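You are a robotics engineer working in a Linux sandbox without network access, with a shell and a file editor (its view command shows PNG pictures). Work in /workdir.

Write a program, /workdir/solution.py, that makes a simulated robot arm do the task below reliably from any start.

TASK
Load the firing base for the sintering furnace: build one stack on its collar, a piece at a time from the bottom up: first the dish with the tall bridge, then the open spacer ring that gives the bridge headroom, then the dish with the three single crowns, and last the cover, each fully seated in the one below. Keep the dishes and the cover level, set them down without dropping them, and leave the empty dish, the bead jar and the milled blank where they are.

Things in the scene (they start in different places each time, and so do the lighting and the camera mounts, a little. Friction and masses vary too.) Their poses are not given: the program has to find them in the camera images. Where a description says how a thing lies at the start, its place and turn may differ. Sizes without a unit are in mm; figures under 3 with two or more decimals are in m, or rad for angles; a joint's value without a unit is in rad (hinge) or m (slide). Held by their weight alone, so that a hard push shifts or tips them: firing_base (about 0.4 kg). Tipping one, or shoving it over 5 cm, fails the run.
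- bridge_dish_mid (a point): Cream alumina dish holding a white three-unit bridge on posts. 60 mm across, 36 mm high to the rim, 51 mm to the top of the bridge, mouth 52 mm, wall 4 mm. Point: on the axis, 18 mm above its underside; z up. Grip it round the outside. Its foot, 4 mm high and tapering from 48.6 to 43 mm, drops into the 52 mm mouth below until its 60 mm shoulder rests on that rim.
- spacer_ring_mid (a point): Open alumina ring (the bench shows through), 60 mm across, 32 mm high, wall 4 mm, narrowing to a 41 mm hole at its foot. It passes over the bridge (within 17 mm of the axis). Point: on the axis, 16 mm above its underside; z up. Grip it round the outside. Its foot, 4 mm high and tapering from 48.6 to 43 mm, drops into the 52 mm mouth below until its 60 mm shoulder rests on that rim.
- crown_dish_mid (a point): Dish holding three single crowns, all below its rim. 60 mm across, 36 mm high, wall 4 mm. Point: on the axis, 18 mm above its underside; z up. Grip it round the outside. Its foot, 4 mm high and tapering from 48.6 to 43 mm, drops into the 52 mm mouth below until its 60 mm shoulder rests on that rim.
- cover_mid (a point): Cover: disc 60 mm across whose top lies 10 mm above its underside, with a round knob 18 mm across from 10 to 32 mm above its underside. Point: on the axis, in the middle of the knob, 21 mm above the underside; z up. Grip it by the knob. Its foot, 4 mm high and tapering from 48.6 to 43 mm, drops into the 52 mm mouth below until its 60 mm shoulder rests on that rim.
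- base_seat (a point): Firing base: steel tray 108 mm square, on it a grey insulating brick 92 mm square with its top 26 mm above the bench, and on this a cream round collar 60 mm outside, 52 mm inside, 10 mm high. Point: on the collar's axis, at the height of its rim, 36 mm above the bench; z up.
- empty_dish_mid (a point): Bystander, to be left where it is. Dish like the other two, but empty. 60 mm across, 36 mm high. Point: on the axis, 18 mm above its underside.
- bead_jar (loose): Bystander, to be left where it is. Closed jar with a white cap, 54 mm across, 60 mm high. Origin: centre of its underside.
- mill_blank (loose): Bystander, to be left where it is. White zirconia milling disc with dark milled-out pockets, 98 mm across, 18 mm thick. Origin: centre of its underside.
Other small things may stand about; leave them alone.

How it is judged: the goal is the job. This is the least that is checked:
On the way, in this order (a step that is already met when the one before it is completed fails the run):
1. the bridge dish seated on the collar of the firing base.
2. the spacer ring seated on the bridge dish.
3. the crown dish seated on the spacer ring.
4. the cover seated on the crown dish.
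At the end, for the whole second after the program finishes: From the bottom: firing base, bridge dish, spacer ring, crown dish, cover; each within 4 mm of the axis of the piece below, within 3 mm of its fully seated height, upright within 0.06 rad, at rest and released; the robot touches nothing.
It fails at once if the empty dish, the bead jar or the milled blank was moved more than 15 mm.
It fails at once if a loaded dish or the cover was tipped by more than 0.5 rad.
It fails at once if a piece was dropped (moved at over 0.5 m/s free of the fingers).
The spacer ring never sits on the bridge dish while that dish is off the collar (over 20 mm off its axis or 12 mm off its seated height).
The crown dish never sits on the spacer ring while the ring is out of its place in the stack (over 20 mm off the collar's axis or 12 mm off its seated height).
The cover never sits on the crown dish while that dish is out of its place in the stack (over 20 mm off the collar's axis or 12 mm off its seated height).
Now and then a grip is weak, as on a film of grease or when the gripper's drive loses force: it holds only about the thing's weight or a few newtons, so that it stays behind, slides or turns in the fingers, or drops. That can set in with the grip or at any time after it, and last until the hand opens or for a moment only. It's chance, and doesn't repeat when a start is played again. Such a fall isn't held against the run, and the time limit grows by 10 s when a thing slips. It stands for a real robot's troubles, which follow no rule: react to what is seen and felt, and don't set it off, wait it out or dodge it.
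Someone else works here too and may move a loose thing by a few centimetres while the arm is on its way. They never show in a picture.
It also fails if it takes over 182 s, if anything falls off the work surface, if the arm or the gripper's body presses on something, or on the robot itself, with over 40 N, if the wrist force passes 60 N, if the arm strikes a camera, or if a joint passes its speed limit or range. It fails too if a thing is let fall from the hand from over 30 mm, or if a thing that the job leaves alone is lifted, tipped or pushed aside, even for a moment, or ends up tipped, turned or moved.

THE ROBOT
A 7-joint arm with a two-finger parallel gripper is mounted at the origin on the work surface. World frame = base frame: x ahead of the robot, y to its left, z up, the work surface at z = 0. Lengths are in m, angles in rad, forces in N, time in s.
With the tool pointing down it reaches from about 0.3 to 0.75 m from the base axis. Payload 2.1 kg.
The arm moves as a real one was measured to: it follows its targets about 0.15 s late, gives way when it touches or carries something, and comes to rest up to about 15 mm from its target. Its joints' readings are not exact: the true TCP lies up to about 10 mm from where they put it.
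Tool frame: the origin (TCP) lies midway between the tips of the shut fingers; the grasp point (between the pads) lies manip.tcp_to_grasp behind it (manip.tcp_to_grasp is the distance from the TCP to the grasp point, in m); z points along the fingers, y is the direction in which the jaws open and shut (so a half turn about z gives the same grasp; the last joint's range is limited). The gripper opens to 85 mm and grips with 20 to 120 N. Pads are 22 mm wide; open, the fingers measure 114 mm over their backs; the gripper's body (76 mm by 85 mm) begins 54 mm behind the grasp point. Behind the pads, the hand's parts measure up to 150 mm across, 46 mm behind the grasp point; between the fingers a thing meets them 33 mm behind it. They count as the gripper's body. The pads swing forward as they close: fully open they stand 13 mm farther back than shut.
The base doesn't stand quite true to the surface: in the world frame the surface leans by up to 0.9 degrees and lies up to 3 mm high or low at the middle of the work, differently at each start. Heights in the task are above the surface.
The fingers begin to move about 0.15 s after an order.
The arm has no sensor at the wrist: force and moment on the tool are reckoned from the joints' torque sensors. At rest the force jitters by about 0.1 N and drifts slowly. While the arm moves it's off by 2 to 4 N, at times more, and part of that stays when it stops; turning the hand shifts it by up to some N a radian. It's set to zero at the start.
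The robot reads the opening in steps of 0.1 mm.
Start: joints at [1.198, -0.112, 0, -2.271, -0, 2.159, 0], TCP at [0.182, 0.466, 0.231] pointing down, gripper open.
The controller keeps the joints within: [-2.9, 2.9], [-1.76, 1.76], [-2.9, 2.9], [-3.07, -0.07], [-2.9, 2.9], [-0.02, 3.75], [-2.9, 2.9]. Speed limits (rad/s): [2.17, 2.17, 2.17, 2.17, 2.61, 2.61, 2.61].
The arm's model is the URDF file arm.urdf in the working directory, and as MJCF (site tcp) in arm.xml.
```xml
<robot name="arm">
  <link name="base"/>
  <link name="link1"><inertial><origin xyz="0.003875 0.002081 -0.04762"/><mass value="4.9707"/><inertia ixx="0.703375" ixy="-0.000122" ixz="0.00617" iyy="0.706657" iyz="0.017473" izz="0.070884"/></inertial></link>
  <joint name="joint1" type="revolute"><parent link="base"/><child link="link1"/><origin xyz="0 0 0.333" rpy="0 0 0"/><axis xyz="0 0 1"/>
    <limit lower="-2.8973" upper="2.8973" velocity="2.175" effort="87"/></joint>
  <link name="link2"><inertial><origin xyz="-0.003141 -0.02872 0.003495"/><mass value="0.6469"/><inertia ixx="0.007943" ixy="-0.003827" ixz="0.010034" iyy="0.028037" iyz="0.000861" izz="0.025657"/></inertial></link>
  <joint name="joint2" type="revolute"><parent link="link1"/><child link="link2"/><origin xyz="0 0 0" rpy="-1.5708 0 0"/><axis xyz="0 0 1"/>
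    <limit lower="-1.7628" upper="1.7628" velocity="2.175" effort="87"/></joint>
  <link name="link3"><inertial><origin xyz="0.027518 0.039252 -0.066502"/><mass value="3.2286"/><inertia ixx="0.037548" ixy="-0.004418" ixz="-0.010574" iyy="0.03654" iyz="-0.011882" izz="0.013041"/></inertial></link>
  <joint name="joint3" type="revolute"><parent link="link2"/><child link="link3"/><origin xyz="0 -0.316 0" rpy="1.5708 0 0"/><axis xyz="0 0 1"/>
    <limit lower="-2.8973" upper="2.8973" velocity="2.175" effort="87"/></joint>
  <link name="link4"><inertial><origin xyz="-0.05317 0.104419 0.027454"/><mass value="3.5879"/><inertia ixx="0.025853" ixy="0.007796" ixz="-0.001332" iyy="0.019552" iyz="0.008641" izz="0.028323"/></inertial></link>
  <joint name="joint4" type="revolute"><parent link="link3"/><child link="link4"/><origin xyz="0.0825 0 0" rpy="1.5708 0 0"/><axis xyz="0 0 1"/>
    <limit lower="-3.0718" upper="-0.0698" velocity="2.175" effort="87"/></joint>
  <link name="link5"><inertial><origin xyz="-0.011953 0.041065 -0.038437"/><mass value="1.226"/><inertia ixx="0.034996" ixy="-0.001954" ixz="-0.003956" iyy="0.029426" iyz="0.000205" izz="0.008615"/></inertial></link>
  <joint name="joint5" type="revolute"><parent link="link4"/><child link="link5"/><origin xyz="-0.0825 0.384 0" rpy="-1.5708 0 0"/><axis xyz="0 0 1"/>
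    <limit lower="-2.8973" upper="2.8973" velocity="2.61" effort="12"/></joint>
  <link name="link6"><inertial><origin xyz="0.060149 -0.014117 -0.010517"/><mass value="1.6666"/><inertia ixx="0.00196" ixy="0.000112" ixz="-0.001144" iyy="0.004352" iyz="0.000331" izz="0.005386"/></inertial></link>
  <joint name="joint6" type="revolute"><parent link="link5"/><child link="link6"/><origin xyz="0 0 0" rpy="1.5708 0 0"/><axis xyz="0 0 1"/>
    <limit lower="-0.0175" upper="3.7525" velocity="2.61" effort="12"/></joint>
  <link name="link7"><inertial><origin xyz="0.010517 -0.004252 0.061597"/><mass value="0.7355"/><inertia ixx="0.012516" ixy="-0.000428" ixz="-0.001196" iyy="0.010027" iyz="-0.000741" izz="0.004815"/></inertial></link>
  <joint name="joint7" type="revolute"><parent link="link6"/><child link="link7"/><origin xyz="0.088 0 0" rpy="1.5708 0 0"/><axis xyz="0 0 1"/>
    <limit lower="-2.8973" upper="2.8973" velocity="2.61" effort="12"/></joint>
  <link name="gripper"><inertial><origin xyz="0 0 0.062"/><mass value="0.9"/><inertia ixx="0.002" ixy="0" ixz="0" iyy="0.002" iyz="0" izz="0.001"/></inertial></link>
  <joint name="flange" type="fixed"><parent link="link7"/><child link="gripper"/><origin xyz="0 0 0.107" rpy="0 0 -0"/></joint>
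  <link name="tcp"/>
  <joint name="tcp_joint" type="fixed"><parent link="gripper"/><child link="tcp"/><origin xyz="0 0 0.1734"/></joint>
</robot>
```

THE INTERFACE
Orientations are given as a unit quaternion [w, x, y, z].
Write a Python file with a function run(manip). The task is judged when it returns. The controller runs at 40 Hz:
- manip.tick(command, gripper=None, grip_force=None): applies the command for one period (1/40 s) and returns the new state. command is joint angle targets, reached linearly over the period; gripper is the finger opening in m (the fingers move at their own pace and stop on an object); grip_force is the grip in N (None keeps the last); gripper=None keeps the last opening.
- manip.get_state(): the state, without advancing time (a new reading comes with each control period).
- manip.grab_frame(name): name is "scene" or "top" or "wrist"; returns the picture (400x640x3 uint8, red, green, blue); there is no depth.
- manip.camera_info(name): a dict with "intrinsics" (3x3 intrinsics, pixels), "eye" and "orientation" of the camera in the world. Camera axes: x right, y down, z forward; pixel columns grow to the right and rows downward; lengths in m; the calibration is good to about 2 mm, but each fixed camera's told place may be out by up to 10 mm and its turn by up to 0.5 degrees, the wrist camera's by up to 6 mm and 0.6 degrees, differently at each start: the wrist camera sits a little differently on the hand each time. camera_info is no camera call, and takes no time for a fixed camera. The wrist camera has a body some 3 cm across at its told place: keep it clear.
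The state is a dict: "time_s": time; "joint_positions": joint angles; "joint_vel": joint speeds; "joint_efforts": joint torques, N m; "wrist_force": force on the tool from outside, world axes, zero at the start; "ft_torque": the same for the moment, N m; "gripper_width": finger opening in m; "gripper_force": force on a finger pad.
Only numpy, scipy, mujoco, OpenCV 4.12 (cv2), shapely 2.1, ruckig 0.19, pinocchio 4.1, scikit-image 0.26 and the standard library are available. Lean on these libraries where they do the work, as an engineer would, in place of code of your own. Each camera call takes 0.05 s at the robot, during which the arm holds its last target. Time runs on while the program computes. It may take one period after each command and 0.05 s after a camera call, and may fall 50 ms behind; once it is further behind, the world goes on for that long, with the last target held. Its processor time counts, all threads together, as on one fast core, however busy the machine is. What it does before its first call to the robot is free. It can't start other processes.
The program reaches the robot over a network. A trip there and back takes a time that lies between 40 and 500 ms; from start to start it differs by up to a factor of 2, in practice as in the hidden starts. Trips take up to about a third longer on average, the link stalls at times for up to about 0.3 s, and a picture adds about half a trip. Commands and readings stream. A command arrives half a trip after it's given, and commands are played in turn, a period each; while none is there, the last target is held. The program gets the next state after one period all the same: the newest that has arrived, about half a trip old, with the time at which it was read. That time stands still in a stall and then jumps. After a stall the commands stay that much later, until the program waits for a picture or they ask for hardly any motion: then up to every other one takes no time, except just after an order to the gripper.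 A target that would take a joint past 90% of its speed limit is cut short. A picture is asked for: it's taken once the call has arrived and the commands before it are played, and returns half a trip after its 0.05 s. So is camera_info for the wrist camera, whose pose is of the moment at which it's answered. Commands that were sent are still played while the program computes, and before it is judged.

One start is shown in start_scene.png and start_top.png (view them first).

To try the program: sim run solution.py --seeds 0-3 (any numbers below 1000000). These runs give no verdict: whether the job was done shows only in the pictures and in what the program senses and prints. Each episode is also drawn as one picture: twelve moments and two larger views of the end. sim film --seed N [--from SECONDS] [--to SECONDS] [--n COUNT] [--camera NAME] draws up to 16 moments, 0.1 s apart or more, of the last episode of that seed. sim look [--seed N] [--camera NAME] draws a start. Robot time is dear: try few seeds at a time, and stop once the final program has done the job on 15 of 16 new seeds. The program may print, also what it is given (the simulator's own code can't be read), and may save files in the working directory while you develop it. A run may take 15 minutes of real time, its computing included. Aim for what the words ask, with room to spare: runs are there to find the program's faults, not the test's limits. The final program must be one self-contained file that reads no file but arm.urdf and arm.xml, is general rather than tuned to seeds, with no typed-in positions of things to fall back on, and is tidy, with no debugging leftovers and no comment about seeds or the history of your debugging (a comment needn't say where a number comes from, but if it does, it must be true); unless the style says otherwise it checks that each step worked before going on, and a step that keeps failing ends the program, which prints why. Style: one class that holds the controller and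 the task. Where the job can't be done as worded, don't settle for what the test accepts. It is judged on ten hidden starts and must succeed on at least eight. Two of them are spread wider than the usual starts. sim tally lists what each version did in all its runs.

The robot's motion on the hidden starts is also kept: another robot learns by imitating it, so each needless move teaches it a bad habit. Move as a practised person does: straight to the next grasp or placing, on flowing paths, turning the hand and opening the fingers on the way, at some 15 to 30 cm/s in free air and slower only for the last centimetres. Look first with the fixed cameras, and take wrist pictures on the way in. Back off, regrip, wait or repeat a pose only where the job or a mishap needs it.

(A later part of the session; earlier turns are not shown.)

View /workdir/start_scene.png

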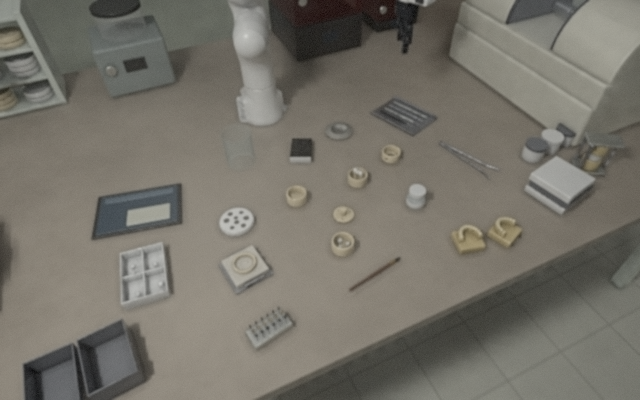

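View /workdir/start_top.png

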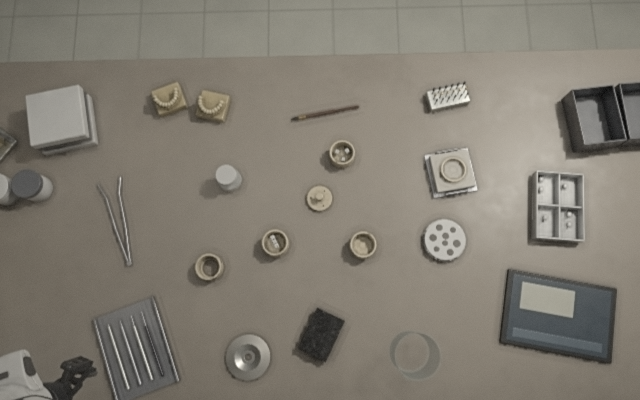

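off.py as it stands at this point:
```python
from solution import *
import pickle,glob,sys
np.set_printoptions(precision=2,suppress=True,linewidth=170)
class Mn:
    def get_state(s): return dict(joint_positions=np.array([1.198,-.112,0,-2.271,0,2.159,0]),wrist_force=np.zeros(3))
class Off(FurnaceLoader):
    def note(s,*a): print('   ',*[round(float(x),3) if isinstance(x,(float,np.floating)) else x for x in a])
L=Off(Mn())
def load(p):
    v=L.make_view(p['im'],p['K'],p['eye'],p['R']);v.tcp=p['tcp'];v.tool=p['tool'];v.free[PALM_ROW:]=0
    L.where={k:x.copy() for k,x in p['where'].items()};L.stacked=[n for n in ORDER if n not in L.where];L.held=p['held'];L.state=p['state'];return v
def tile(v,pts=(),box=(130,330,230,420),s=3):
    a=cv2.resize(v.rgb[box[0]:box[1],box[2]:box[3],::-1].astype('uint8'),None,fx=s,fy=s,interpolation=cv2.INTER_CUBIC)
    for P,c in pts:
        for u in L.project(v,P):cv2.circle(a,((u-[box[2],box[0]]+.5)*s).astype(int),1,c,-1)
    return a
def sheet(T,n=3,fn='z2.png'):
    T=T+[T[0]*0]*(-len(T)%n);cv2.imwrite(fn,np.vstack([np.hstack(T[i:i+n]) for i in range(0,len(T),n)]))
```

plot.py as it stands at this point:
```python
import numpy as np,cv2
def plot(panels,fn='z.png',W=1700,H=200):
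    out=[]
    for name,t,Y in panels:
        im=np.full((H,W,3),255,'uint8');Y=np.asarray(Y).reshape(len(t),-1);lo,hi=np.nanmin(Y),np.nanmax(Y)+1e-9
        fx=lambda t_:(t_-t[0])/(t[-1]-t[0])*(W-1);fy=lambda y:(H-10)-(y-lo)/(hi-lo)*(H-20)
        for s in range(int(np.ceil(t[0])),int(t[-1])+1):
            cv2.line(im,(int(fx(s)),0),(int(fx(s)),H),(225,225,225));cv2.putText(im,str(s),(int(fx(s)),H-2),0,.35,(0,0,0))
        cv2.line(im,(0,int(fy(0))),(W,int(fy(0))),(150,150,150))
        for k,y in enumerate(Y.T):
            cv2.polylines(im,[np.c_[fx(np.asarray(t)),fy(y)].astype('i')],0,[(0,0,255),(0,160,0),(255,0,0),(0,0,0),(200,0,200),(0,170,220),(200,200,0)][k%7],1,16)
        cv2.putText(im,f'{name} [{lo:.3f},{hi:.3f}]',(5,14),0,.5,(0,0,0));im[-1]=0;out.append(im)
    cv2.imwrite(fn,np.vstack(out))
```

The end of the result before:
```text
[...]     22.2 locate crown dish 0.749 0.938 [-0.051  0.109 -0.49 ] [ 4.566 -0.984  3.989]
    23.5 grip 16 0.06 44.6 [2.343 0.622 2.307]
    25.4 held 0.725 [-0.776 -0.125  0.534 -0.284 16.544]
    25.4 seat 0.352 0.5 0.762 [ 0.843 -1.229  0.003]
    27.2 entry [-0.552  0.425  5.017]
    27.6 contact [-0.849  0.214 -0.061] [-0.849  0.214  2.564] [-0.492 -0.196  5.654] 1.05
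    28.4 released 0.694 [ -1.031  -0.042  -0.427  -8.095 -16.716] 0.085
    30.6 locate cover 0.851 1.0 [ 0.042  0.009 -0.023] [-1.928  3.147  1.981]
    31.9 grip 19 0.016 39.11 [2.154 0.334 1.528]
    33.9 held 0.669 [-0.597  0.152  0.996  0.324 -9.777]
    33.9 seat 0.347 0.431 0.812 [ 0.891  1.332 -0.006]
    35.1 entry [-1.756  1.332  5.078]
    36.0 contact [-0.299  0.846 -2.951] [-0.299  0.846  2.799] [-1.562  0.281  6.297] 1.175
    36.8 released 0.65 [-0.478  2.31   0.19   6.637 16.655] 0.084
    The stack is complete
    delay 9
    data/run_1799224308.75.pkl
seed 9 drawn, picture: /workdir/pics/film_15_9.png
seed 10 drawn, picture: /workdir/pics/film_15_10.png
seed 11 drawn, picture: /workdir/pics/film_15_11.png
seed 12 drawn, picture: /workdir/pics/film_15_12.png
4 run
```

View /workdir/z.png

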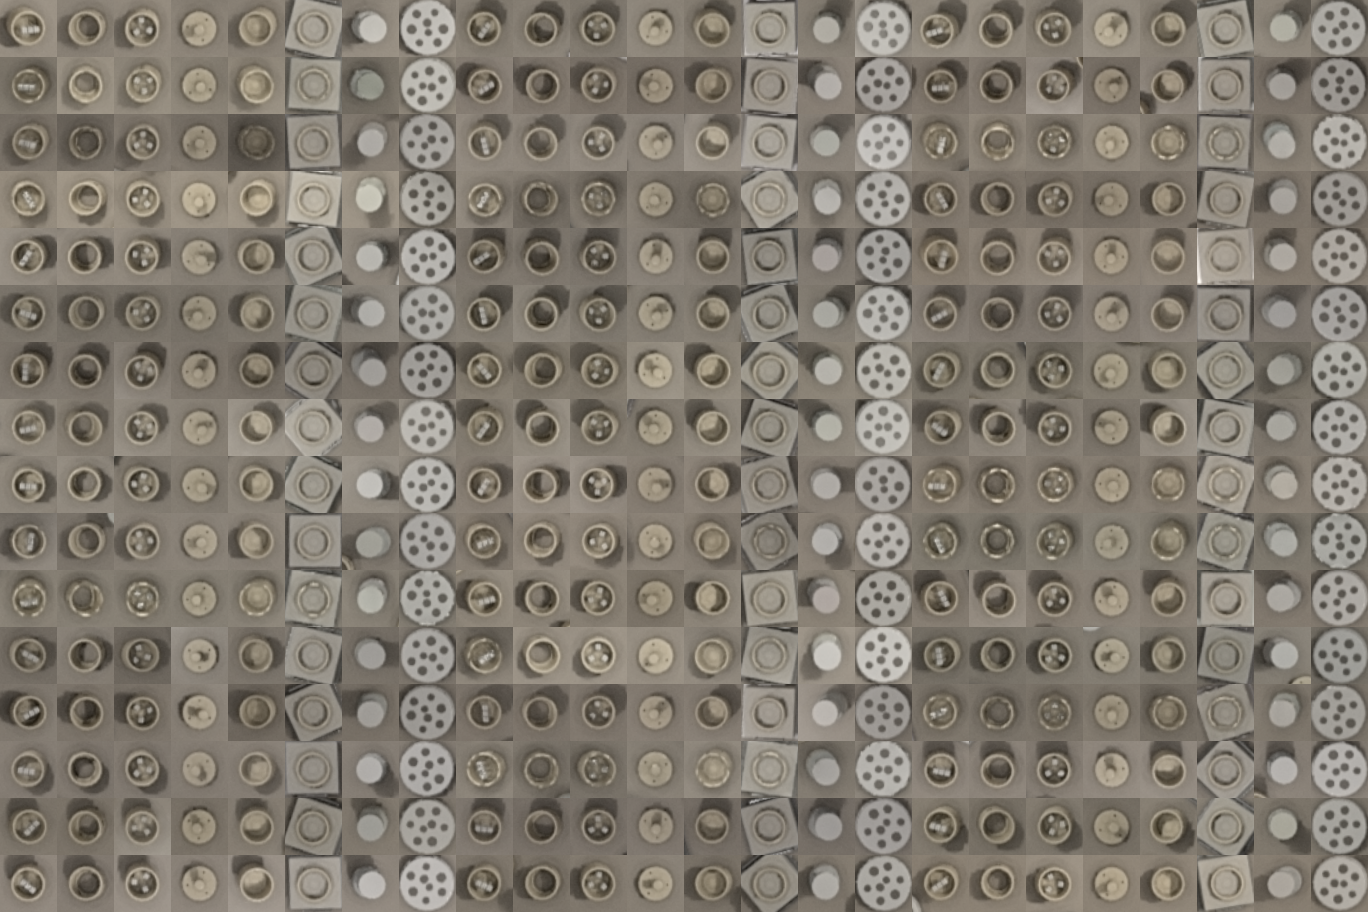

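```bash
cd /workdir; cat > t21.py <<'E'
from off import *;from plot import plot
P=[]
for f in sys.argv[1:]:
    G=pickle.load(open(f,'rb'))['log'];g=lambda k:np.array([l[k] for l in G]);t=g('time_s')
    v=np.array([L.forward(q)[2]@w for q,w in zip(g('joint_positions'),g('joint_vel'))])
    P+=[('speed, yawrate/5',t,np.c_[np.linalg.norm(v[:,:3],axis=1),v[:,5]/5]),('z,grip',t,np.c_[g('tcp')[:,2],g('gripper_width')]),('F',t,g('wrist_force'))]
plot(P)
E
python t21.py data/run_1799224308.70.pkl data/run_1799224355.38.pkl
```

View /workdir/z.png

```bash
cd /workdir; cat solution.py
```

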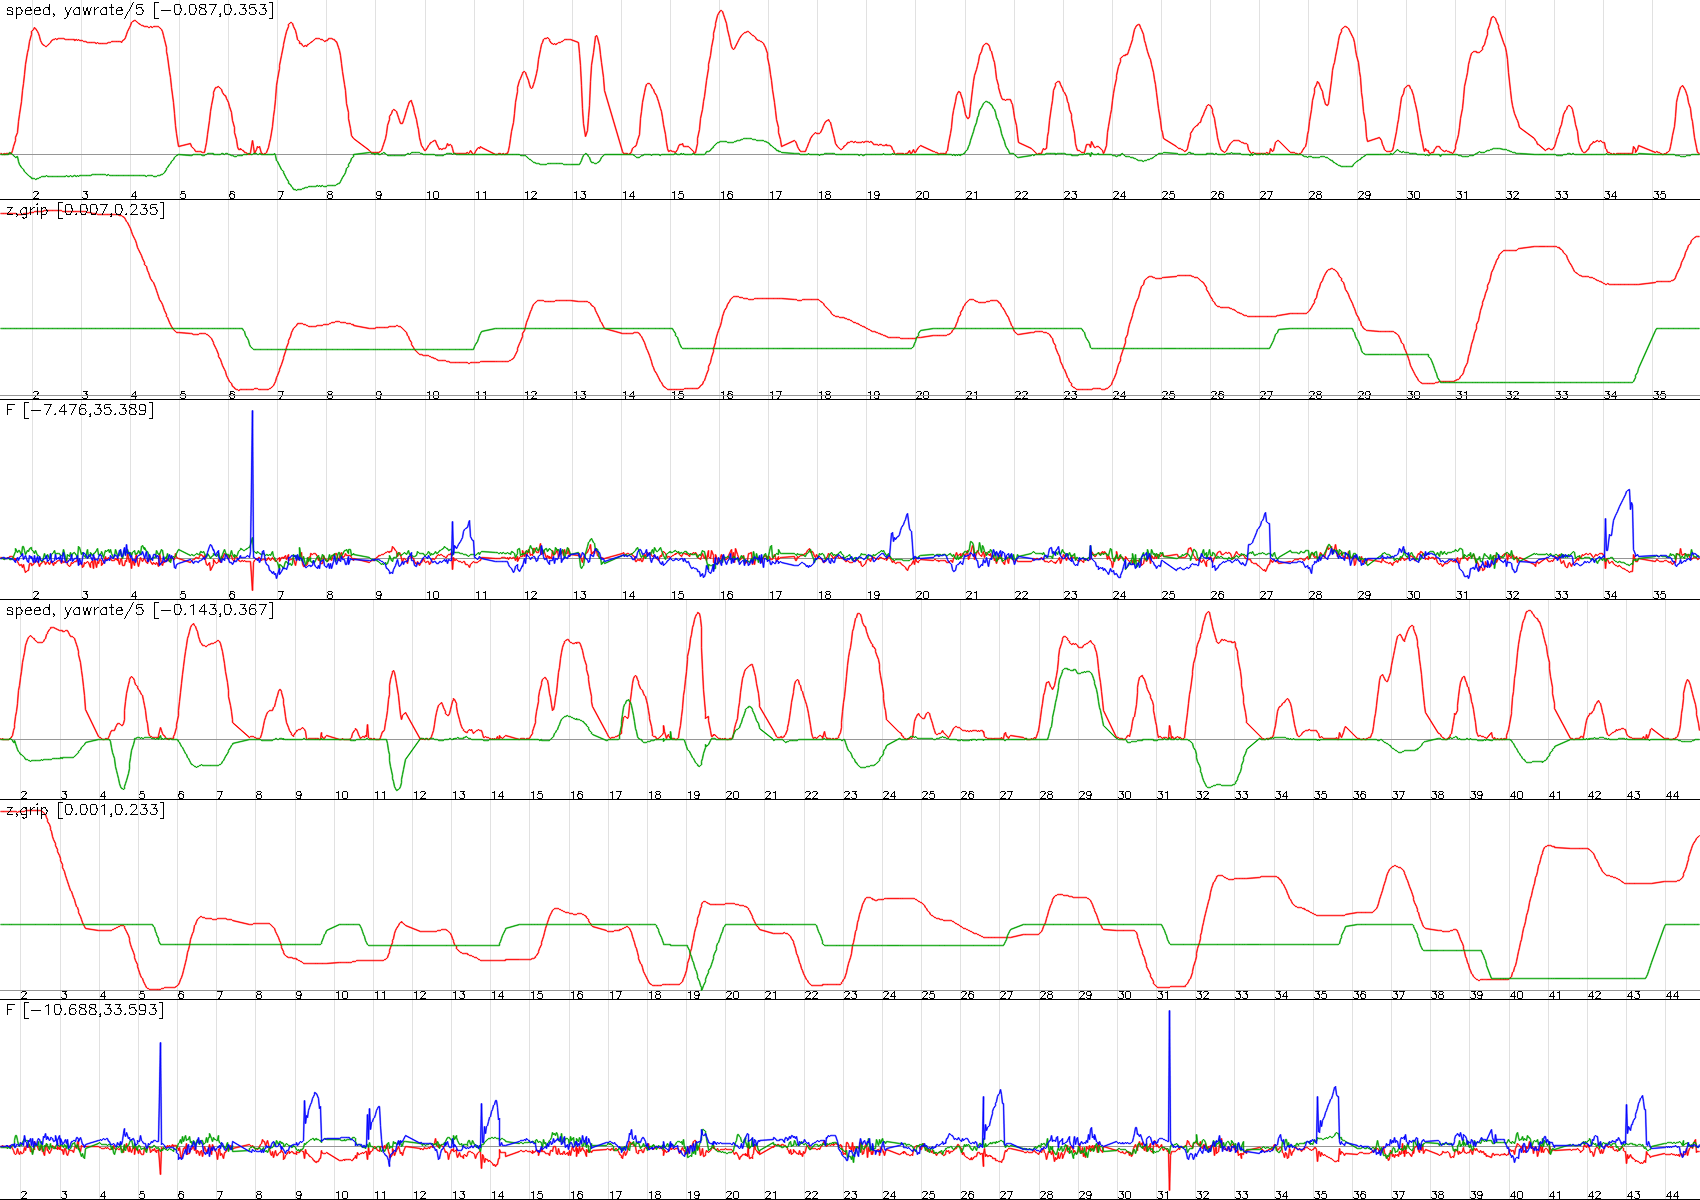

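```text
"""Loads the firing base: bridge dish, spacer ring, crown dish and cover, in one stack.

The overhead camera finds and names the pieces. A wrist picture on the way in to each grasp
and each placing measures the rims relative to the fingers, and the seat is found by touch.
Positions are in the frame of the joint readings. A piece's position is the centre of its
rim (for the cover, of the top of its disc). Units: m, rad, s, N.
"""
from types import SimpleNamespace

import cv2
import mujoco
import numpy as np
import ruckig
from scipy import ndimage
from scipy.optimize import least_squares, linear_sum_assignment
from scipy.spatial.transform import Rotation

DT = 1 / 40
UP = np.array([0.0, 0.0, 1.0])

# Things: radius, height of the rim, overall height.
SIZES = {
    "bridge dish": (0.030, 0.036, 0.051),
    "spacer ring": (0.030, 0.032, 0.032),
    "crown dish": (0.030, 0.036, 0.036),
    "cover": (0.030, 0.010, 0.032),
    "empty dish": (0.030, 0.036, 0.036),
    "base": (0.070, 0.036, 0.036),
    "jar": (0.027, 0.060, 0.060),
    "blank": (0.049, 0.018, 0.018),
}
ORDER = ("bridge dish", "spacer ring", "crown dish", "cover")
OUTER, INNER, KNOB = 0.030, 0.026, 0.009     # radii
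FOOT, BRICK_TOP = 0.004, 0.026              # heights

# How the round pieces look from above, as (mean, spread): yellowness of the whitest spot
# inside, how much yellower the whitest 20 mm bar is, log brightness of the inside less the rim's.
LOOKS = {
    "bridge dish": ((-0.040, 0.010), (0.012, 0.010), (-0.45, 0.20)),
    "crown dish": ((-0.033, 0.010), (0.075, 0.025), (-0.45, 0.20)),
    "spacer ring": ((0.006, 0.010), (0.012, 0.010), (-0.55, 0.20)),
    "empty dish": ((0.045, 0.012), (0.012, 0.010), (-0.35, 0.20)),
    "cover": ((0.037, 0.012), (0.010, 0.010), (-0.04, 0.06)),
}

# Added to the joint readings; fitted to wrist pictures of the same things from many poses.
JOINT_OFFSET = np.array([0.0, 0.0, 0.015, 0.0, 0.023, 0.0, 0.008])

# The arm's servo, fitted to recorded moves: springs and dampers in the joints and at the
# tool, dry friction, and the torque that its gravity compensation leaves over.
JOINT_SPRING = np.array([105.0, 59.0, 50.0, 11.0, 47.0, 39.0, 12.5])
JOINT_DAMPER = np.array([15.0, 9.0, 7.0, 3.3, 3.0, 4.3, 1.5])
TOOL_SPRING = np.repeat([300.0, 10.5], 3)
TOOL_DAMPER = np.repeat([4.0, 1.6], 3)
INERTIA_SHARE = 0.78
FRICTION = np.array([1.1, 1.2, 1.0, 0.55, 1.1, 1.1, 0.34])
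SAG = np.array([0.0, 0.94, 0.0, -0.71, 0.0, -0.35, 0.0])

PAD_EDGES = (-0.0102, 0.0102)   # the pads' outline as the camera sees it, corners rounded off
ARC_POINTS = 80
PALM_ROW = 315          # below this row the wrist camera sees only the hand
OPEN, GRIP_FORCE = 0.085, 40.0
CRUISE = 0.085          # height of the lowest moving part in transit: clears the jar
MARGIN = 0.020          # least distance from things in transit
SEAT_GAP = 0.050        # height above its seat from which a piece is aimed
CREEP = 0.025           # speed for the last centimetre of a placing
ATTEMPTS = 6
MAX_LATE = 24

# The hand as upright cylinders: x and y in the tool frame, radius, height above the fingertips.
HAND = np.array([(0, 0.050, 0.012, 0), (0, -0.050, 0.012, 0),
                 (0, 0.057, 0.020, 0.035), (0, -0.057, 0.020, 0.035),
                 (0, 0, 0.050, 0.045), (-0.071, 0, 0.025, 0.110)])


class Mishap(Exception):
    """A step did not work."""


class FurnaceLoader:
    def __init__(self, manip):
        self.manip = manip
        self.model = mujoco.MjModel.from_xml_path("arm.xml")
        self.data = mujoco.MjData(self.model)
        self.state = manip.get_state()
        position, rotation, _ = self.forward(self.joints())
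        self.pose = np.r_[position, np.arctan2(rotation[1, 0], rotation[0, 0])]
        self.q = self.inverse(self.pose, self.joints())
        self.sliding = np.clip((self.q - self.joints()) / 0.005, -1, 1)
        self.speed, self.learned, self.torque = np.zeros((3, 7))
        self.history = [(self.q, self.pose)] * 80
        self.forces = [self.state["wrist_force"]] * 50
        self.opening = OPEN
        self.picture_times = []
        self.delay = 0          # periods from a command to the reading of its effect
        self.late = 0           # further periods by which link stalls may have put commands back
        self.stale = False
        self.where = {}         # things on the bench; "base" is the top rim of the stack
        self.home = self.pose
        self.stacked = []
        self.held = None

    # ------------------------------------------------------------------ kinematics

    def joints(self):
        return self.state["joint_positions"] + JOINT_OFFSET

    def forward(self, q):
        """TCP position, tool rotation and Jacobian."""
        self.data.qpos[:] = q
        mujoco.mj_kinematics(self.model, self.data)
        mujoco.mj_comPos(self.model, self.data)
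        jac = np.zeros((6, 7))
        mujoco.mj_jacSite(self.model, self.data, jac[:3], jac[3:], 0)
        return self.data.site_xpos[0].copy(), self.data.site_xmat[0].reshape(3, 3).copy(), jac

    @staticmethod
    def down(yaw):
        """Rotation of the tool pointing straight down."""
        c, s = np.cos(yaw), np.sin(yaw)
        return np.array([[c, s, 0], [s, -c, 0], [0, 0, -1.0]])

    def inverse(self, pose, q):
        """Joint angles near q for a pose (x, y, z, yaw), with the third joint reading zero."""
        for _ in range(2):
            position, rotation, jac = self.forward(q)
            turn = cv2.Rodrigues(self.down(pose[3]) @ rotation.T)[0].ravel()
            q = q + np.linalg.solve(np.vstack([jac, np.eye(7)[2]]),
                                    np.r_[pose[:3] - position, turn, JOINT_OFFSET[2] - q[2]])
        return q

    @staticmethod
    def setback(opening):
        """How far the fingertips stand behind the TCP; they swing on an arc."""
        return 0.0133 * (max(opening - 0.010, 0.0) / 0.075) ** 2

    # ------------------------------------------------------------------ image geometry

    @staticmethod
    def make_view(image, intrinsics, eye, rotation):
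        rgb = image.astype(np.float32)
        grey = cv2.GaussianBlur(cv2.cvtColor(rgb, cv2.COLOR_RGB2GRAY), (0, 0), 0.6)
        tint = 3 * cv2.GaussianBlur(rgb[..., 1] - rgb[..., 2], (0, 0), 0.9)
        return SimpleNamespace(rgb=rgb, grey=grey, tint=tint, intrinsics=intrinsics, eye=eye,
                               rotation=rotation, free=np.ones(grey.shape, np.float32))

    @staticmethod
    def project(view, points):
        rays = (points - view.eye) @ view.rotation @ view.intrinsics.T
        return rays[..., :2] / rays[..., 2:]

    @staticmethod
    def sample(image, pixels, border=cv2.BORDER_REPLICATE):
        return cv2.remap(image, pixels.astype(np.float32), None, cv2.INTER_LINEAR,
                         borderMode=border)

    @staticmethod
    def grid(centre, half_x, half_y, step):
        """Points of a level rectangle; x runs down the rows, y along the columns."""
        nx, ny = round(half_x / step), round(half_y / step)
        x, y = np.mgrid[-nx:nx + 1, -ny:ny + 1] * step
        return np.dstack([x, y, 0 * x]) + centre

    def colours(self, view, points):
        """Log brightness, and yellowness over that of the bench; shade hardly alters the latter."""
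        log = np.log(self.sample(view.rgb, self.project(view, points)) + 5)
        bench = np.log(view.rgb[60:260:4, 120:520:4] + 5)
        return log[..., 1], log[..., 1] - log[..., 2] - np.median(bench[..., 1] - bench[..., 2])

    @staticmethod
    def peaks(score, points, apart, count):
        """The highest local maxima of a score map, as (score, point)."""
        cells = np.argwhere((score == ndimage.maximum_filter(score, apart)) & (score > 0))
        found = [(score[tuple(cell)], points[tuple(cell)].copy()) for cell in cells]
        return sorted(found, key=lambda peak: -peak[0])[:count]

    def edge_normals(self, view, points, nudged):
        """Unit normals, in the picture, of a chain of edge points, towards their nudged copies."""
        pixels = self.project(view, points)
        ahead, behind = np.roll(pixels, -1, 0) - pixels, pixels - np.roll(pixels, 1, 0)
        along = np.where(np.hypot(*ahead.T) < np.hypot(*behind.T), ahead.T, behind.T)
        normal = np.c_[along[1], -along[0]] / np.hypot(*along)[:, None]
        return normal * np.sign(np.sum(normal * (self.project(view, nudged) - pixels), 1))[:, None]

    def contrast(self, view, pixels, offsets, signed=True):
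        """The fall from bright and cream to dark and grey across each pixel; unsigned, any step."""
        def fall(image):
            return self.sample(image, pixels - offsets) - self.sample(image, pixels + offsets)

        grey, tint = fall(view.grey), fall(view.tint)
        return grey + tint if signed else np.hypot(grey, tint)

    def fit_edges(self, view, outline, start, spread, reaches, signed=True):
        """Fits a model's edges to a picture.

        outline(x) gives points on the edges, and the same points nudged to the darker side.
        Returns x and, for each point, whether it lies on an edge (nan where it is hidden).
        """
        x = start
        for reach in reaches:
            points, nudged = outline(x)
            pixels, normal = self.project(view, points), self.edge_normals(view, points, nudged)
            steps = np.arange(-reach, reach + 0.01, 0.2)
            lines = pixels[:, None] + steps[:, None] * normal[:, None]
            fall = self.contrast(view, lines, 0.7 * normal[:, None], signed)
            best = fall.argmax(1)
            edges = pixels + steps[best, None] * normal
            seen = self.sample(view.free, lines, cv2.BORDER_CONSTANT).min(1) > 0.99
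            weight = np.clip(fall.max(1) / 12, 0, 1) * seen * (abs(steps[best]) < reach - 0.1)

            def misses(x):
                return np.sum((self.project(view, outline(x)[0]) - edges) * normal, 1)

            def residuals(x):
                miss = weight * misses(x) / 0.6
                return np.r_[0.6 * np.sign(miss) * np.sqrt(np.log1p(miss ** 2)), (x - start) / spread]

            x = least_squares(residuals, x, x_scale=spread, max_nfev=8).x
        return x, np.where(seen, (weight > 0.3) & (abs(misses(x)) < 1), np.nan)

    # ------------------------------------------------------------------ finding things

    @staticmethod
    def band(inner, outer, step, heading=None):
        """Averaging kernel over an annulus, or over an eighth of it."""
        n = round(outer / step) + 1
        x, y = np.mgrid[-n:n + 1, -n:n + 1]
        r = np.hypot(x, y)
        kernel = np.clip(r - inner / step + 0.5, 0, 1) * np.clip(outer / step - r + 0.5, 0, 1)
        if heading is not None:
            kernel *= np.cos(np.arctan2(y, x) - heading) > np.cos(np.pi / 8)
        return (kernel / kernel.sum()).astype(np.float32)

    def features(self, view, centre):
        """The three measures listed in LOOKS, for a round piece."""
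        points = self.grid(centre, 0.032, 0.032, 0.001)
        r = np.linalg.norm(points - centre, axis=2)
        bright, yellow = self.colours(view, points)
        yellow = cv2.GaussianBlur(yellow, (0, 0), 1.3)
        bars = []
        for angle in np.arange(12) * np.pi / 12:
            end = np.rint(10 * np.array([np.cos(angle), np.sin(angle)])).astype(int)
            line = cv2.line(np.zeros((21, 21), np.uint8), 10 - end, 10 + end, 1)
            bars.append(cv2.dilate(yellow, line)[r < 0.014].min())
        spot = yellow[r < 0.020].min()
        inside = np.percentile(bright[(r > 0.015) & (r < 0.024)], 40)
        return np.array([spot, min(bars) - spot, inside - bright[(r > 0.025) & (r < 0.029)].mean()])

    @staticmethod
    def unlikeness(features, name):
        mean, spread = np.array(LOOKS[name]).T
        return np.sum(((features - mean) / spread) ** 2) + 2 * np.log(spread.prod() / 1e-5)

    def survey(self, view, names, stack=None):
        """Positions of the base, the jar, the blank and the named pieces, seen from overhead."""
        step = 0.002
        points = self.grid([0.53, 0.0, 0.034], 0.31, 0.52, step)
        bright, yellow = self.colours(view, points)
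        bench = cv2.resize(ndimage.median_filter(bright[::8, ::8], 15), bright.shape[::-1])
        reach = np.linalg.norm(points[..., :2], axis=2)
        usable = np.zeros(bright.shape)
        usable[20:-20, 20:-20] = 1
        usable *= (reach > 0.28) & (reach < 0.80)

        def eighths(image, inner, outer):
            return np.array([cv2.filter2D(image, -1, self.band(inner, outer, step, heading))
                             for heading in np.arange(8) * np.pi / 4])

        def weakest(maps, count):
            return np.sort(maps, 0)[:count].mean(0).clip(0)

        def best(score, count=1):
            return self.peaks(np.sqrt(score) * usable, points, 25, count)

        def strike(point, radius):
            usable[np.linalg.norm((points - point)[..., :2], axis=2) < radius] = 0

        tint, halo = eighths(yellow, 0.021, 0.031), eighths(yellow, 0.038, 0.045)
        lit = eighths(bright - bench, 0.036, 0.043)
        def at_height(point, z):
            return view.eye + (point - view.eye) * (view.eye[2] - z) / (view.eye[2] - point[2])

        found = {}
        core = eighths(yellow, 0.0, 0.020)
        for name, score in (
                ("base", weakest(tint - np.maximum(halo, core), 4) * weakest(lit, 1)
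                 * weakest(0.01 - halo, 4)),
                ("blank", weakest(-halo, 2) * weakest(lit, 2) * weakest(-tint, 4)
                 * weakest(eighths(yellow, 0.054, 0.060) - halo, 4)),
                ("jar", weakest(-core, 2) * weakest(eighths(bright - bench, 0.0, 0.020), 2)
                 * weakest(halo - core, 3))):
            for _, point in best(score):
                found[name] = point
                strike(point, min(SIZES[name][0], 0.04))
        if stack is not None:
            strike(at_height(stack, points[0, 0, 2]), 0.04)

        rim = eighths(bright, 0.025, 0.029)
        edge = weakest(rim - np.minimum(eighths(bright, 0.031, 0.035),
                                        eighths(bright, 0.019, 0.023)), 6)
        rounds = best(weakest(tint - halo.clip(0), 4) * edge, len(LOOKS) + 3)
        cost = [[self.unlikeness(self.features(view, point), name) + 1000 * max(0.05 - score, 0)
                 for score, point in rounds] for name in names]
        for row, column in zip(*linear_sum_assignment(cost)):
            if cost[row][column] < 20:
                found[names[row]] = rounds[column][1]
        return {name: at_height(point, SIZES[name][1]) for name, point in found.items()}

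    def rim_candidates(self, view, near, radius, solid, lifts):
        """Places within a radius where a wrist picture shows a rim or a solid disc."""
        step = 0.001
        x, y = np.mgrid[-33:34, -33:34] * step
        r = np.hypot(x, y) + 1e-9
        profile = -np.exp(-((r - OUTER) / step) ** 2)
        if not solid:
            profile += np.exp(-((r - INNER) / step) ** 2)
< truncated lines 317-585 >
...jerk-limited move that is done after each period."""
        distance = max(abs(distance), 1e-5)
        order, motion = ruckig.InputParameter(1), ruckig.Trajectory(1)
        order.target_position, order.target_velocity = [distance], [end_speed]
        order.max_velocity, order.max_acceleration, order.max_jerk = [speed], [0.8], [4.0]
        ruckig.Ruckig(1).calculate(order, motion)
        times = np.linspace(0, motion.duration, int(np.ceil(motion.duration / DT)) + 1)[1:]
        return np.array([motion.at_time(t)[0][0] for t in times]) / distance

    def blend(self, *strokes):
        """Poses of overlapping strokes, each given as (first period, profile, change of pose)."""
        ticks = np.arange(max(first + len(shares) for first, shares, _ in strokes))
        return self.pose + sum(
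            np.outer(np.interp(ticks - first, np.arange(len(shares)), shares, left=0), change)
            for first, shares, change in strokes)

    def bench_height(self):
        built = sum(SIZES[name][1] - FOOT for name in self.stacked)
        return self.where["base"][2] - built - SIZES["base"][1]

    def proud(self):
        """How far the contents of the stack's top piece stand above its rim."""
        return SIZES[self.stacked[-1]][2] - SIZES[self.stacked[-1]][1] if self.stacked else 0.0

    def clearance(self, poses, ignore=None):
        """For each pose, the least gap between the hand, with its load, and the known things."""
        things = np.array([(*point[:2], SIZES[name][0], point[2] + SIZES[name][2] - SIZES[name][1])
                           for name, point in self.where.items() if name not in (ignore, self.held, "base")])
        base = self.where["base"]
        things = np.vstack([things.reshape(-1, 4), (*base[:2], SIZES["base"][0], self.bench_height() + BRICK_TOP)])
        if ignore != "base":
            things = np.vstack([things, (*base[:2], OUTER, base[2] + self.proud())])
        parts = HAND + [0, 0, 0, 0.005]
        if self.held:
            parts = np.vstack([parts, (0, 0, OUTER, -self.hang(self.held))])
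        c, s = np.cos(poses[:, 3:]), np.sin(poses[:, 3:])
        x = poses[:, :1] + c * parts[:, 0] + s * parts[:, 1]
        y = poses[:, 1:2] + s * parts[:, 0] - c * parts[:, 1]
        beside = (np.hypot(x[..., None] - things[:, 0], y[..., None] - things[:, 1])
                  - parts[:, 2, None] - things[:, 2])
        above = (poses[:, 2:3] + parts[:, 3])[..., None] - things[:, 3]
        return np.maximum(beside, above).min((1, 2))

    def choose_yaw(self, position, ignore, facing=None):
        """The turn of the hand that leaves room round the fingers for the least wrist motion."""
        bearing = np.arctan2(position[1], position[0])
        yaws = bearing + np.linspace(-1.7, 1.7, 69)
        room = self.clearance(np.c_[np.tile(position, (len(yaws), 1)), yaws], ignore)
        cost = (3 * np.clip(1 - room / 0.03, 0, None) ** 2
                + 0.1 * (yaws - self.pose[3]) ** 2 + 0.1 * (yaws - bearing) ** 2)
        if facing is not None:
            cost += np.clip(0.2 - np.cos(yaws - facing), 0, None) ** 2
        return yaws[cost.argmin()]

    def route(self, goal):
        """A flowing path up, across and down, as tight as the things on the way allow."""
        change = goal - self.pose
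        length = np.hypot(*change[:2])
        across = self.profile(max(length, 0.2 * abs(change[3])), 0.28)
        middle = (goal + self.pose)[:2] / 2
        bulge = max(0.40 - np.hypot(*middle), 0) * min(length / 0.5, 1) * middle / np.hypot(*middle)
        margin = min(MARGIN, self.clearance(goal[None])[0] - 0.002)
        lowest = max(self.pose[2], goal[2], CRUISE + (self.hang(self.held) if self.held else -0.005))
        best = None
        for top in lowest + np.arange(0, 0.13, 0.02):
            rise, fall = self.profile(top - self.pose[2], 0.22), self.profile(top - goal[2], 0.15)
            for start in range(0, len(rise) + 1, 3):
                for late in (0, len(fall) // 3, 2 * len(fall) // 3):
                    poses = self.blend(
                        (0, rise, [0, 0, top - self.pose[2], 0]),
                        (start, across, change * [1, 1, 0, 1]),
                        (start, 4 * across * (1 - across), [*bulge, 0, 0]),
                        (max(start + len(across) - len(fall) + late, len(rise) // 2), fall,
                         [0, 0, goal[2] - top, 0]))
                    away = np.linalg.norm((poses - self.pose) * [1, 1, 0, 0.06], axis=1) > 0.004
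                    room = np.minimum(self.clearance(poses), poses[:, 2] - self.pose[2] + (poses[:, 2] > 0.06))
                    cost = len(poses) * DT + 4 * top + 500 * max(margin - room[away].min(initial=1), 0)
                    if best is None or cost < best[0]:
                        best = cost, poses
            if best[0] < len(best[1]) * DT + 4 * top + 1e-6:
                break
        return best[1]

    def approach(self, goal, end_speed=0.0):
        """A descent that has done its sideways part by about half way down."""
        change = goal - self.pose
        across = self.profile(max(np.hypot(*change[:2]), 0.2 * abs(change[3])), 0.2)
        fall = self.profile(change[2], 0.15, end_speed)
        return self.blend((0, across, change * [1, 1, 0, 1]),
                          (max(len(across) - int(0.55 * len(fall)), 0), fall, change * [0, 0, 1, 0]))

    def follow(self, poses, opening=None, order_at=0):
        """Runs along a path, giving the fingers an order on the way. Brakes on a mishap."""
        for i, pose in enumerate(poses):
            if opening is not None and i == order_at:
                self.opening = opening
            self.step(pose)
            try:
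                self.check_load()
                if np.linalg.norm(self.push()) > 14:
                    raise Mishap("the hand ran into something")
            except Mishap:
                for progress in i + np.cumsum(np.linspace(1, 0, 8)):
                    self.step([np.interp(progress, np.arange(len(poses)), p) for p in poses.T], False)
                raise

    def lift(self, height):
        return self.blend((0, self.profile(height, 0.2), [0, 0, height, 0]))

    # ------------------------------------------------------------------ the task

    @staticmethod
    def grip_width(name):
        return 2 * KNOB if name == "cover" else 2 * OUTER

    def hang(self, name):
        """How far a held piece's underside is below the TCP."""
        return (0.014 if name == "cover" else 0.0125) - self.setback(self.grip_width(name))

    def rim_over_tcp(self, name):
        return SIZES[name][1] - self.hang(name)

    def seated_rim(self, name):
        return self.where["base"] + (SIZES[name][1] - FOOT) * UP

    def let_go(self):
        """Opens the hand and notes a lost piece as lying on what is below the hand."""
        name, below = self.held, self.tcp()
        if np.hypot(*(below - self.where["base"])[:2]) < 0.04:
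            self.where[name] = self.seated_rim(name)
        else:
            self.where[name] = np.r_[below[:2], self.bench_height() + SIZES[name][1]]
        self.held, self.opening = None, OPEN

    def check_load(self):
        if self.held and self.state["gripper_width"] < self.grip_width(self.held) - 0.006:
            self.let_go()
            raise Mishap("it slipped out of the fingers")

    def accept_if_seated(self, name, centre):
        """Adds a piece to the stack if its rim is where a seated one would be."""
        miss = centre - self.seated_rim(name)
        if np.hypot(*miss[:2]) < 0.004 and abs(miss[2]) < 0.004:
            self.where["base"] = centre
            del self.where[name]
            self.stacked.append(name)
        return name in self.stacked

    def find_again(self, name):
        """Clears the overhead camera's view and looks for a piece that has strayed."""
        self.follow(self.route(self.home))
        found = self.survey(self.overhead_view(), [n for n in LOOKS if n not in self.stacked],
                            self.where["base"])
        if name not in found:
            raise Mishap("it is nowhere to be seen standing upright")
        self.where[name] = found[name]

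    def pick(self, name):
        """Looks at a piece on the way in and grips it."""
        grasp = self.where[name] - self.rim_over_tcp(name) * UP
        hover = np.r_[grasp[:2], self.where[name][2] - SIZES[name][1] + CRUISE - 0.005,
                      self.choose_yaw(grasp, name)]
        while self.clearance(hover[None], name)[0] < 0.010:
            hover[2] += 0.01
        poses = self.route(hover)
        self.follow(poses, 0.052 if name == "cover" else OPEN, len(poses) * 2 // 3)
        self.wait(0.075)
        centre = self.locate(self.wrist_view(), name)
        if centre is None:
            self.find_again(name)
            raise Mishap("it was not where it was expected")
        self.where[name] = centre
        if not self.accept_if_seated(name, centre):
            self.grip(name)

    def grip(self, name):
        grasp = self.where[name] - self.rim_over_tcp(name) * UP
        yaw = self.pose[3]
        if self.clearance(np.r_[grasp, yaw][None], name)[0] < 0.010:
            yaw = self.choose_yaw(grasp, name)
        poses = self.approach(np.r_[grasp, yaw])
        self.follow(poses, 0.0, max(len(poses) - 4, 0))
        for i in range(round(2.0 / DT)):
            self.step(self.pose, self.state["gripper_width"] > self.grip_width(name) + 0.010)
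            if self.state["gripper_force"] > 0.5 * GRIP_FORCE:
                break
        self.note("grip", i, self.state["gripper_width"], self.state["gripper_force"], self.lag() * 1e3)
        if abs(self.state["gripper_width"] - self.grip_width(name)) > 0.004:
            raise Mishap("the fingers did not close on it")
        self.held = name

    def aim(self, name):
        """Carries the piece over the stack; returns the pose that seats it, and its tilt.

        The picture is taken from a little to one side, so that the camera sees past the load:
        more so for the collar, whose height is not yet known.
        """
        seated = self.where["base"] + (self.hang(name) - FOOT) * UP
        coming = self.pose[:2] - seated[:2]
        facing = None if self.stacked or np.hypot(*coming) < 0.05 else np.arctan2(coming[1], coming[0])
        yaw = self.choose_yaw(seated, "base", facing)
        aside = 0.012 if self.stacked else 0.032
        for _ in range(3):
            over = self.where["base"] + (self.hang(name) - FOOT + SEAT_GAP) * UP
            self.follow(self.route(np.r_[over + aside * self.down(yaw)[:, 0], yaw]))
            self.wait(0.075)
            view = self.wrist_view()
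            self.check_load()
            centre, axis = self.locate_held(view, name)
            seat, good = self.locate_seat(view, name, centre, axis)
            aside = 0.06 if seat is None else 0.032
            if seat is not None:
                self.where["base"] = seat
            if good:
                shoulder = view.tool.T @ (centre - axis * (SIZES[name][1] - FOOT) - view.tcp)
                return np.r_[seat - self.down(yaw) @ shoulder, yaw], np.hypot(*axis[:2])
        raise Mishap("the top of the stack is not seen")

    def lower(self, seated):
        """Sets the piece down until the stack bears it. Returns the height left over."""
        entry = seated[2] + FOOT + self.proud()
        start = min(entry + 0.009, self.pose[2] - 0.004)
        self.follow(self.approach(np.r_[seated[:2], start, seated[3]], CREEP))
        speed, patience = CREEP, 1.5
        while self.pose[2] > seated[2] - 0.020 and self.tcp()[2] > seated[2] - 0.006:
            at_mouth = entry + 0.001 < self.pose[2] < entry + 0.004
            astray = at_mouth and patience > 0 and np.hypot(*self.lag()[:2]) > 0.002
            patience -= astray * DT
            speed += 0.5 * ((0.0 if astray or self.stale else CREEP) - speed)
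            self.step(self.pose - [0, 0, speed * DT, 0], self.tcp()[2] > seated[2] + 0.005)
            self.check_load()
            self.note2(self.tcp() - seated[:3])
            held_back = self.tcp()[2] - self.history[-1 - self.delay - self.late][1][2]
            if self.push()[2] > (3.5 if held_back > 0.0035 else 8):
                break
        self.note("contact", (self.tcp() - seated[:3]) * 1e3, self.lag() * 1e3, self.push(), patience)
        return self.tcp()[2] - seated[2]

    def place(self, name):
        """Seats the held piece on the stack, lets go and checks it."""
        seated, tilt = self.aim(name)
        if self.lower(seated) > (0.003 if self.stacked else 0.005) + OUTER * tilt:
            raise Mishap("it came to rest above its seat")
        self.held, self.opening = None, OPEN
        self.where[name] = self.seated_rim(name)
        for pose in self.lift(self.tcp()[2] - self.pose[2]):
            self.step(pose, False)
        self.wait(0.05, False)
        centre, tilt = self.locate_released(self.wrist_view(), name)
        if tilt > 0.06 or not self.accept_if_seated(name, centre):
            self.where[name] = centre
            self.grip(name)
            raise Mishap("it did not sit true")

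    def recover(self):
        """After a mishap: opens an empty hand, and lifts off whatever the hand bears on."""
        if not self.held:
            self.opening = OPEN
            for _ in range(round(1.5 / DT)):
                if self.state["gripper_width"] > 0.070:
                    break
                self.step(self.pose, False)
        if self.tcp()[2] - self.pose[2] > 0.010 and self.state["wrist_force"][2] > 8:
            for pose in self.lift(self.tcp()[2] - self.pose[2] + 0.02):
                self.step(pose, False)
            self.wait(self.delay * DT)
        self.forces += [self.state["wrist_force"]] * 50

    def load(self, name):
        """Gets one piece onto the stack, and says whether that worked."""
        for _ in range(ATTEMPTS):
            try:
                if not self.held:
                    self.pick(name)
                if self.held:
                    self.place(name)
                return True
            except Mishap as mishap:
                print(f"{name}: {mishap}")
                self.recover()
        return False

    def note2(self, *a):
        pass

    def run(self):
        self.where = self.survey(self.overhead_view(), list(LOOKS))
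        missing = [name for name in (*ORDER, "base") if name not in self.where]
        if missing:
            print("Stopped: the overhead camera does not show the", ", ".join(missing))
            return
        self.set_up_wrist()
        for name in ORDER:
            if not self.load(name):
                print(f"Stopped: the {name} could not be seated in {ATTEMPTS} attempts")
                return
        for pose in self.lift(0.06):
            self.step(pose)
        self.wait(0.1)
        print("The stack is complete")


def run(manip):
    FurnaceLoader(manip).run()
```

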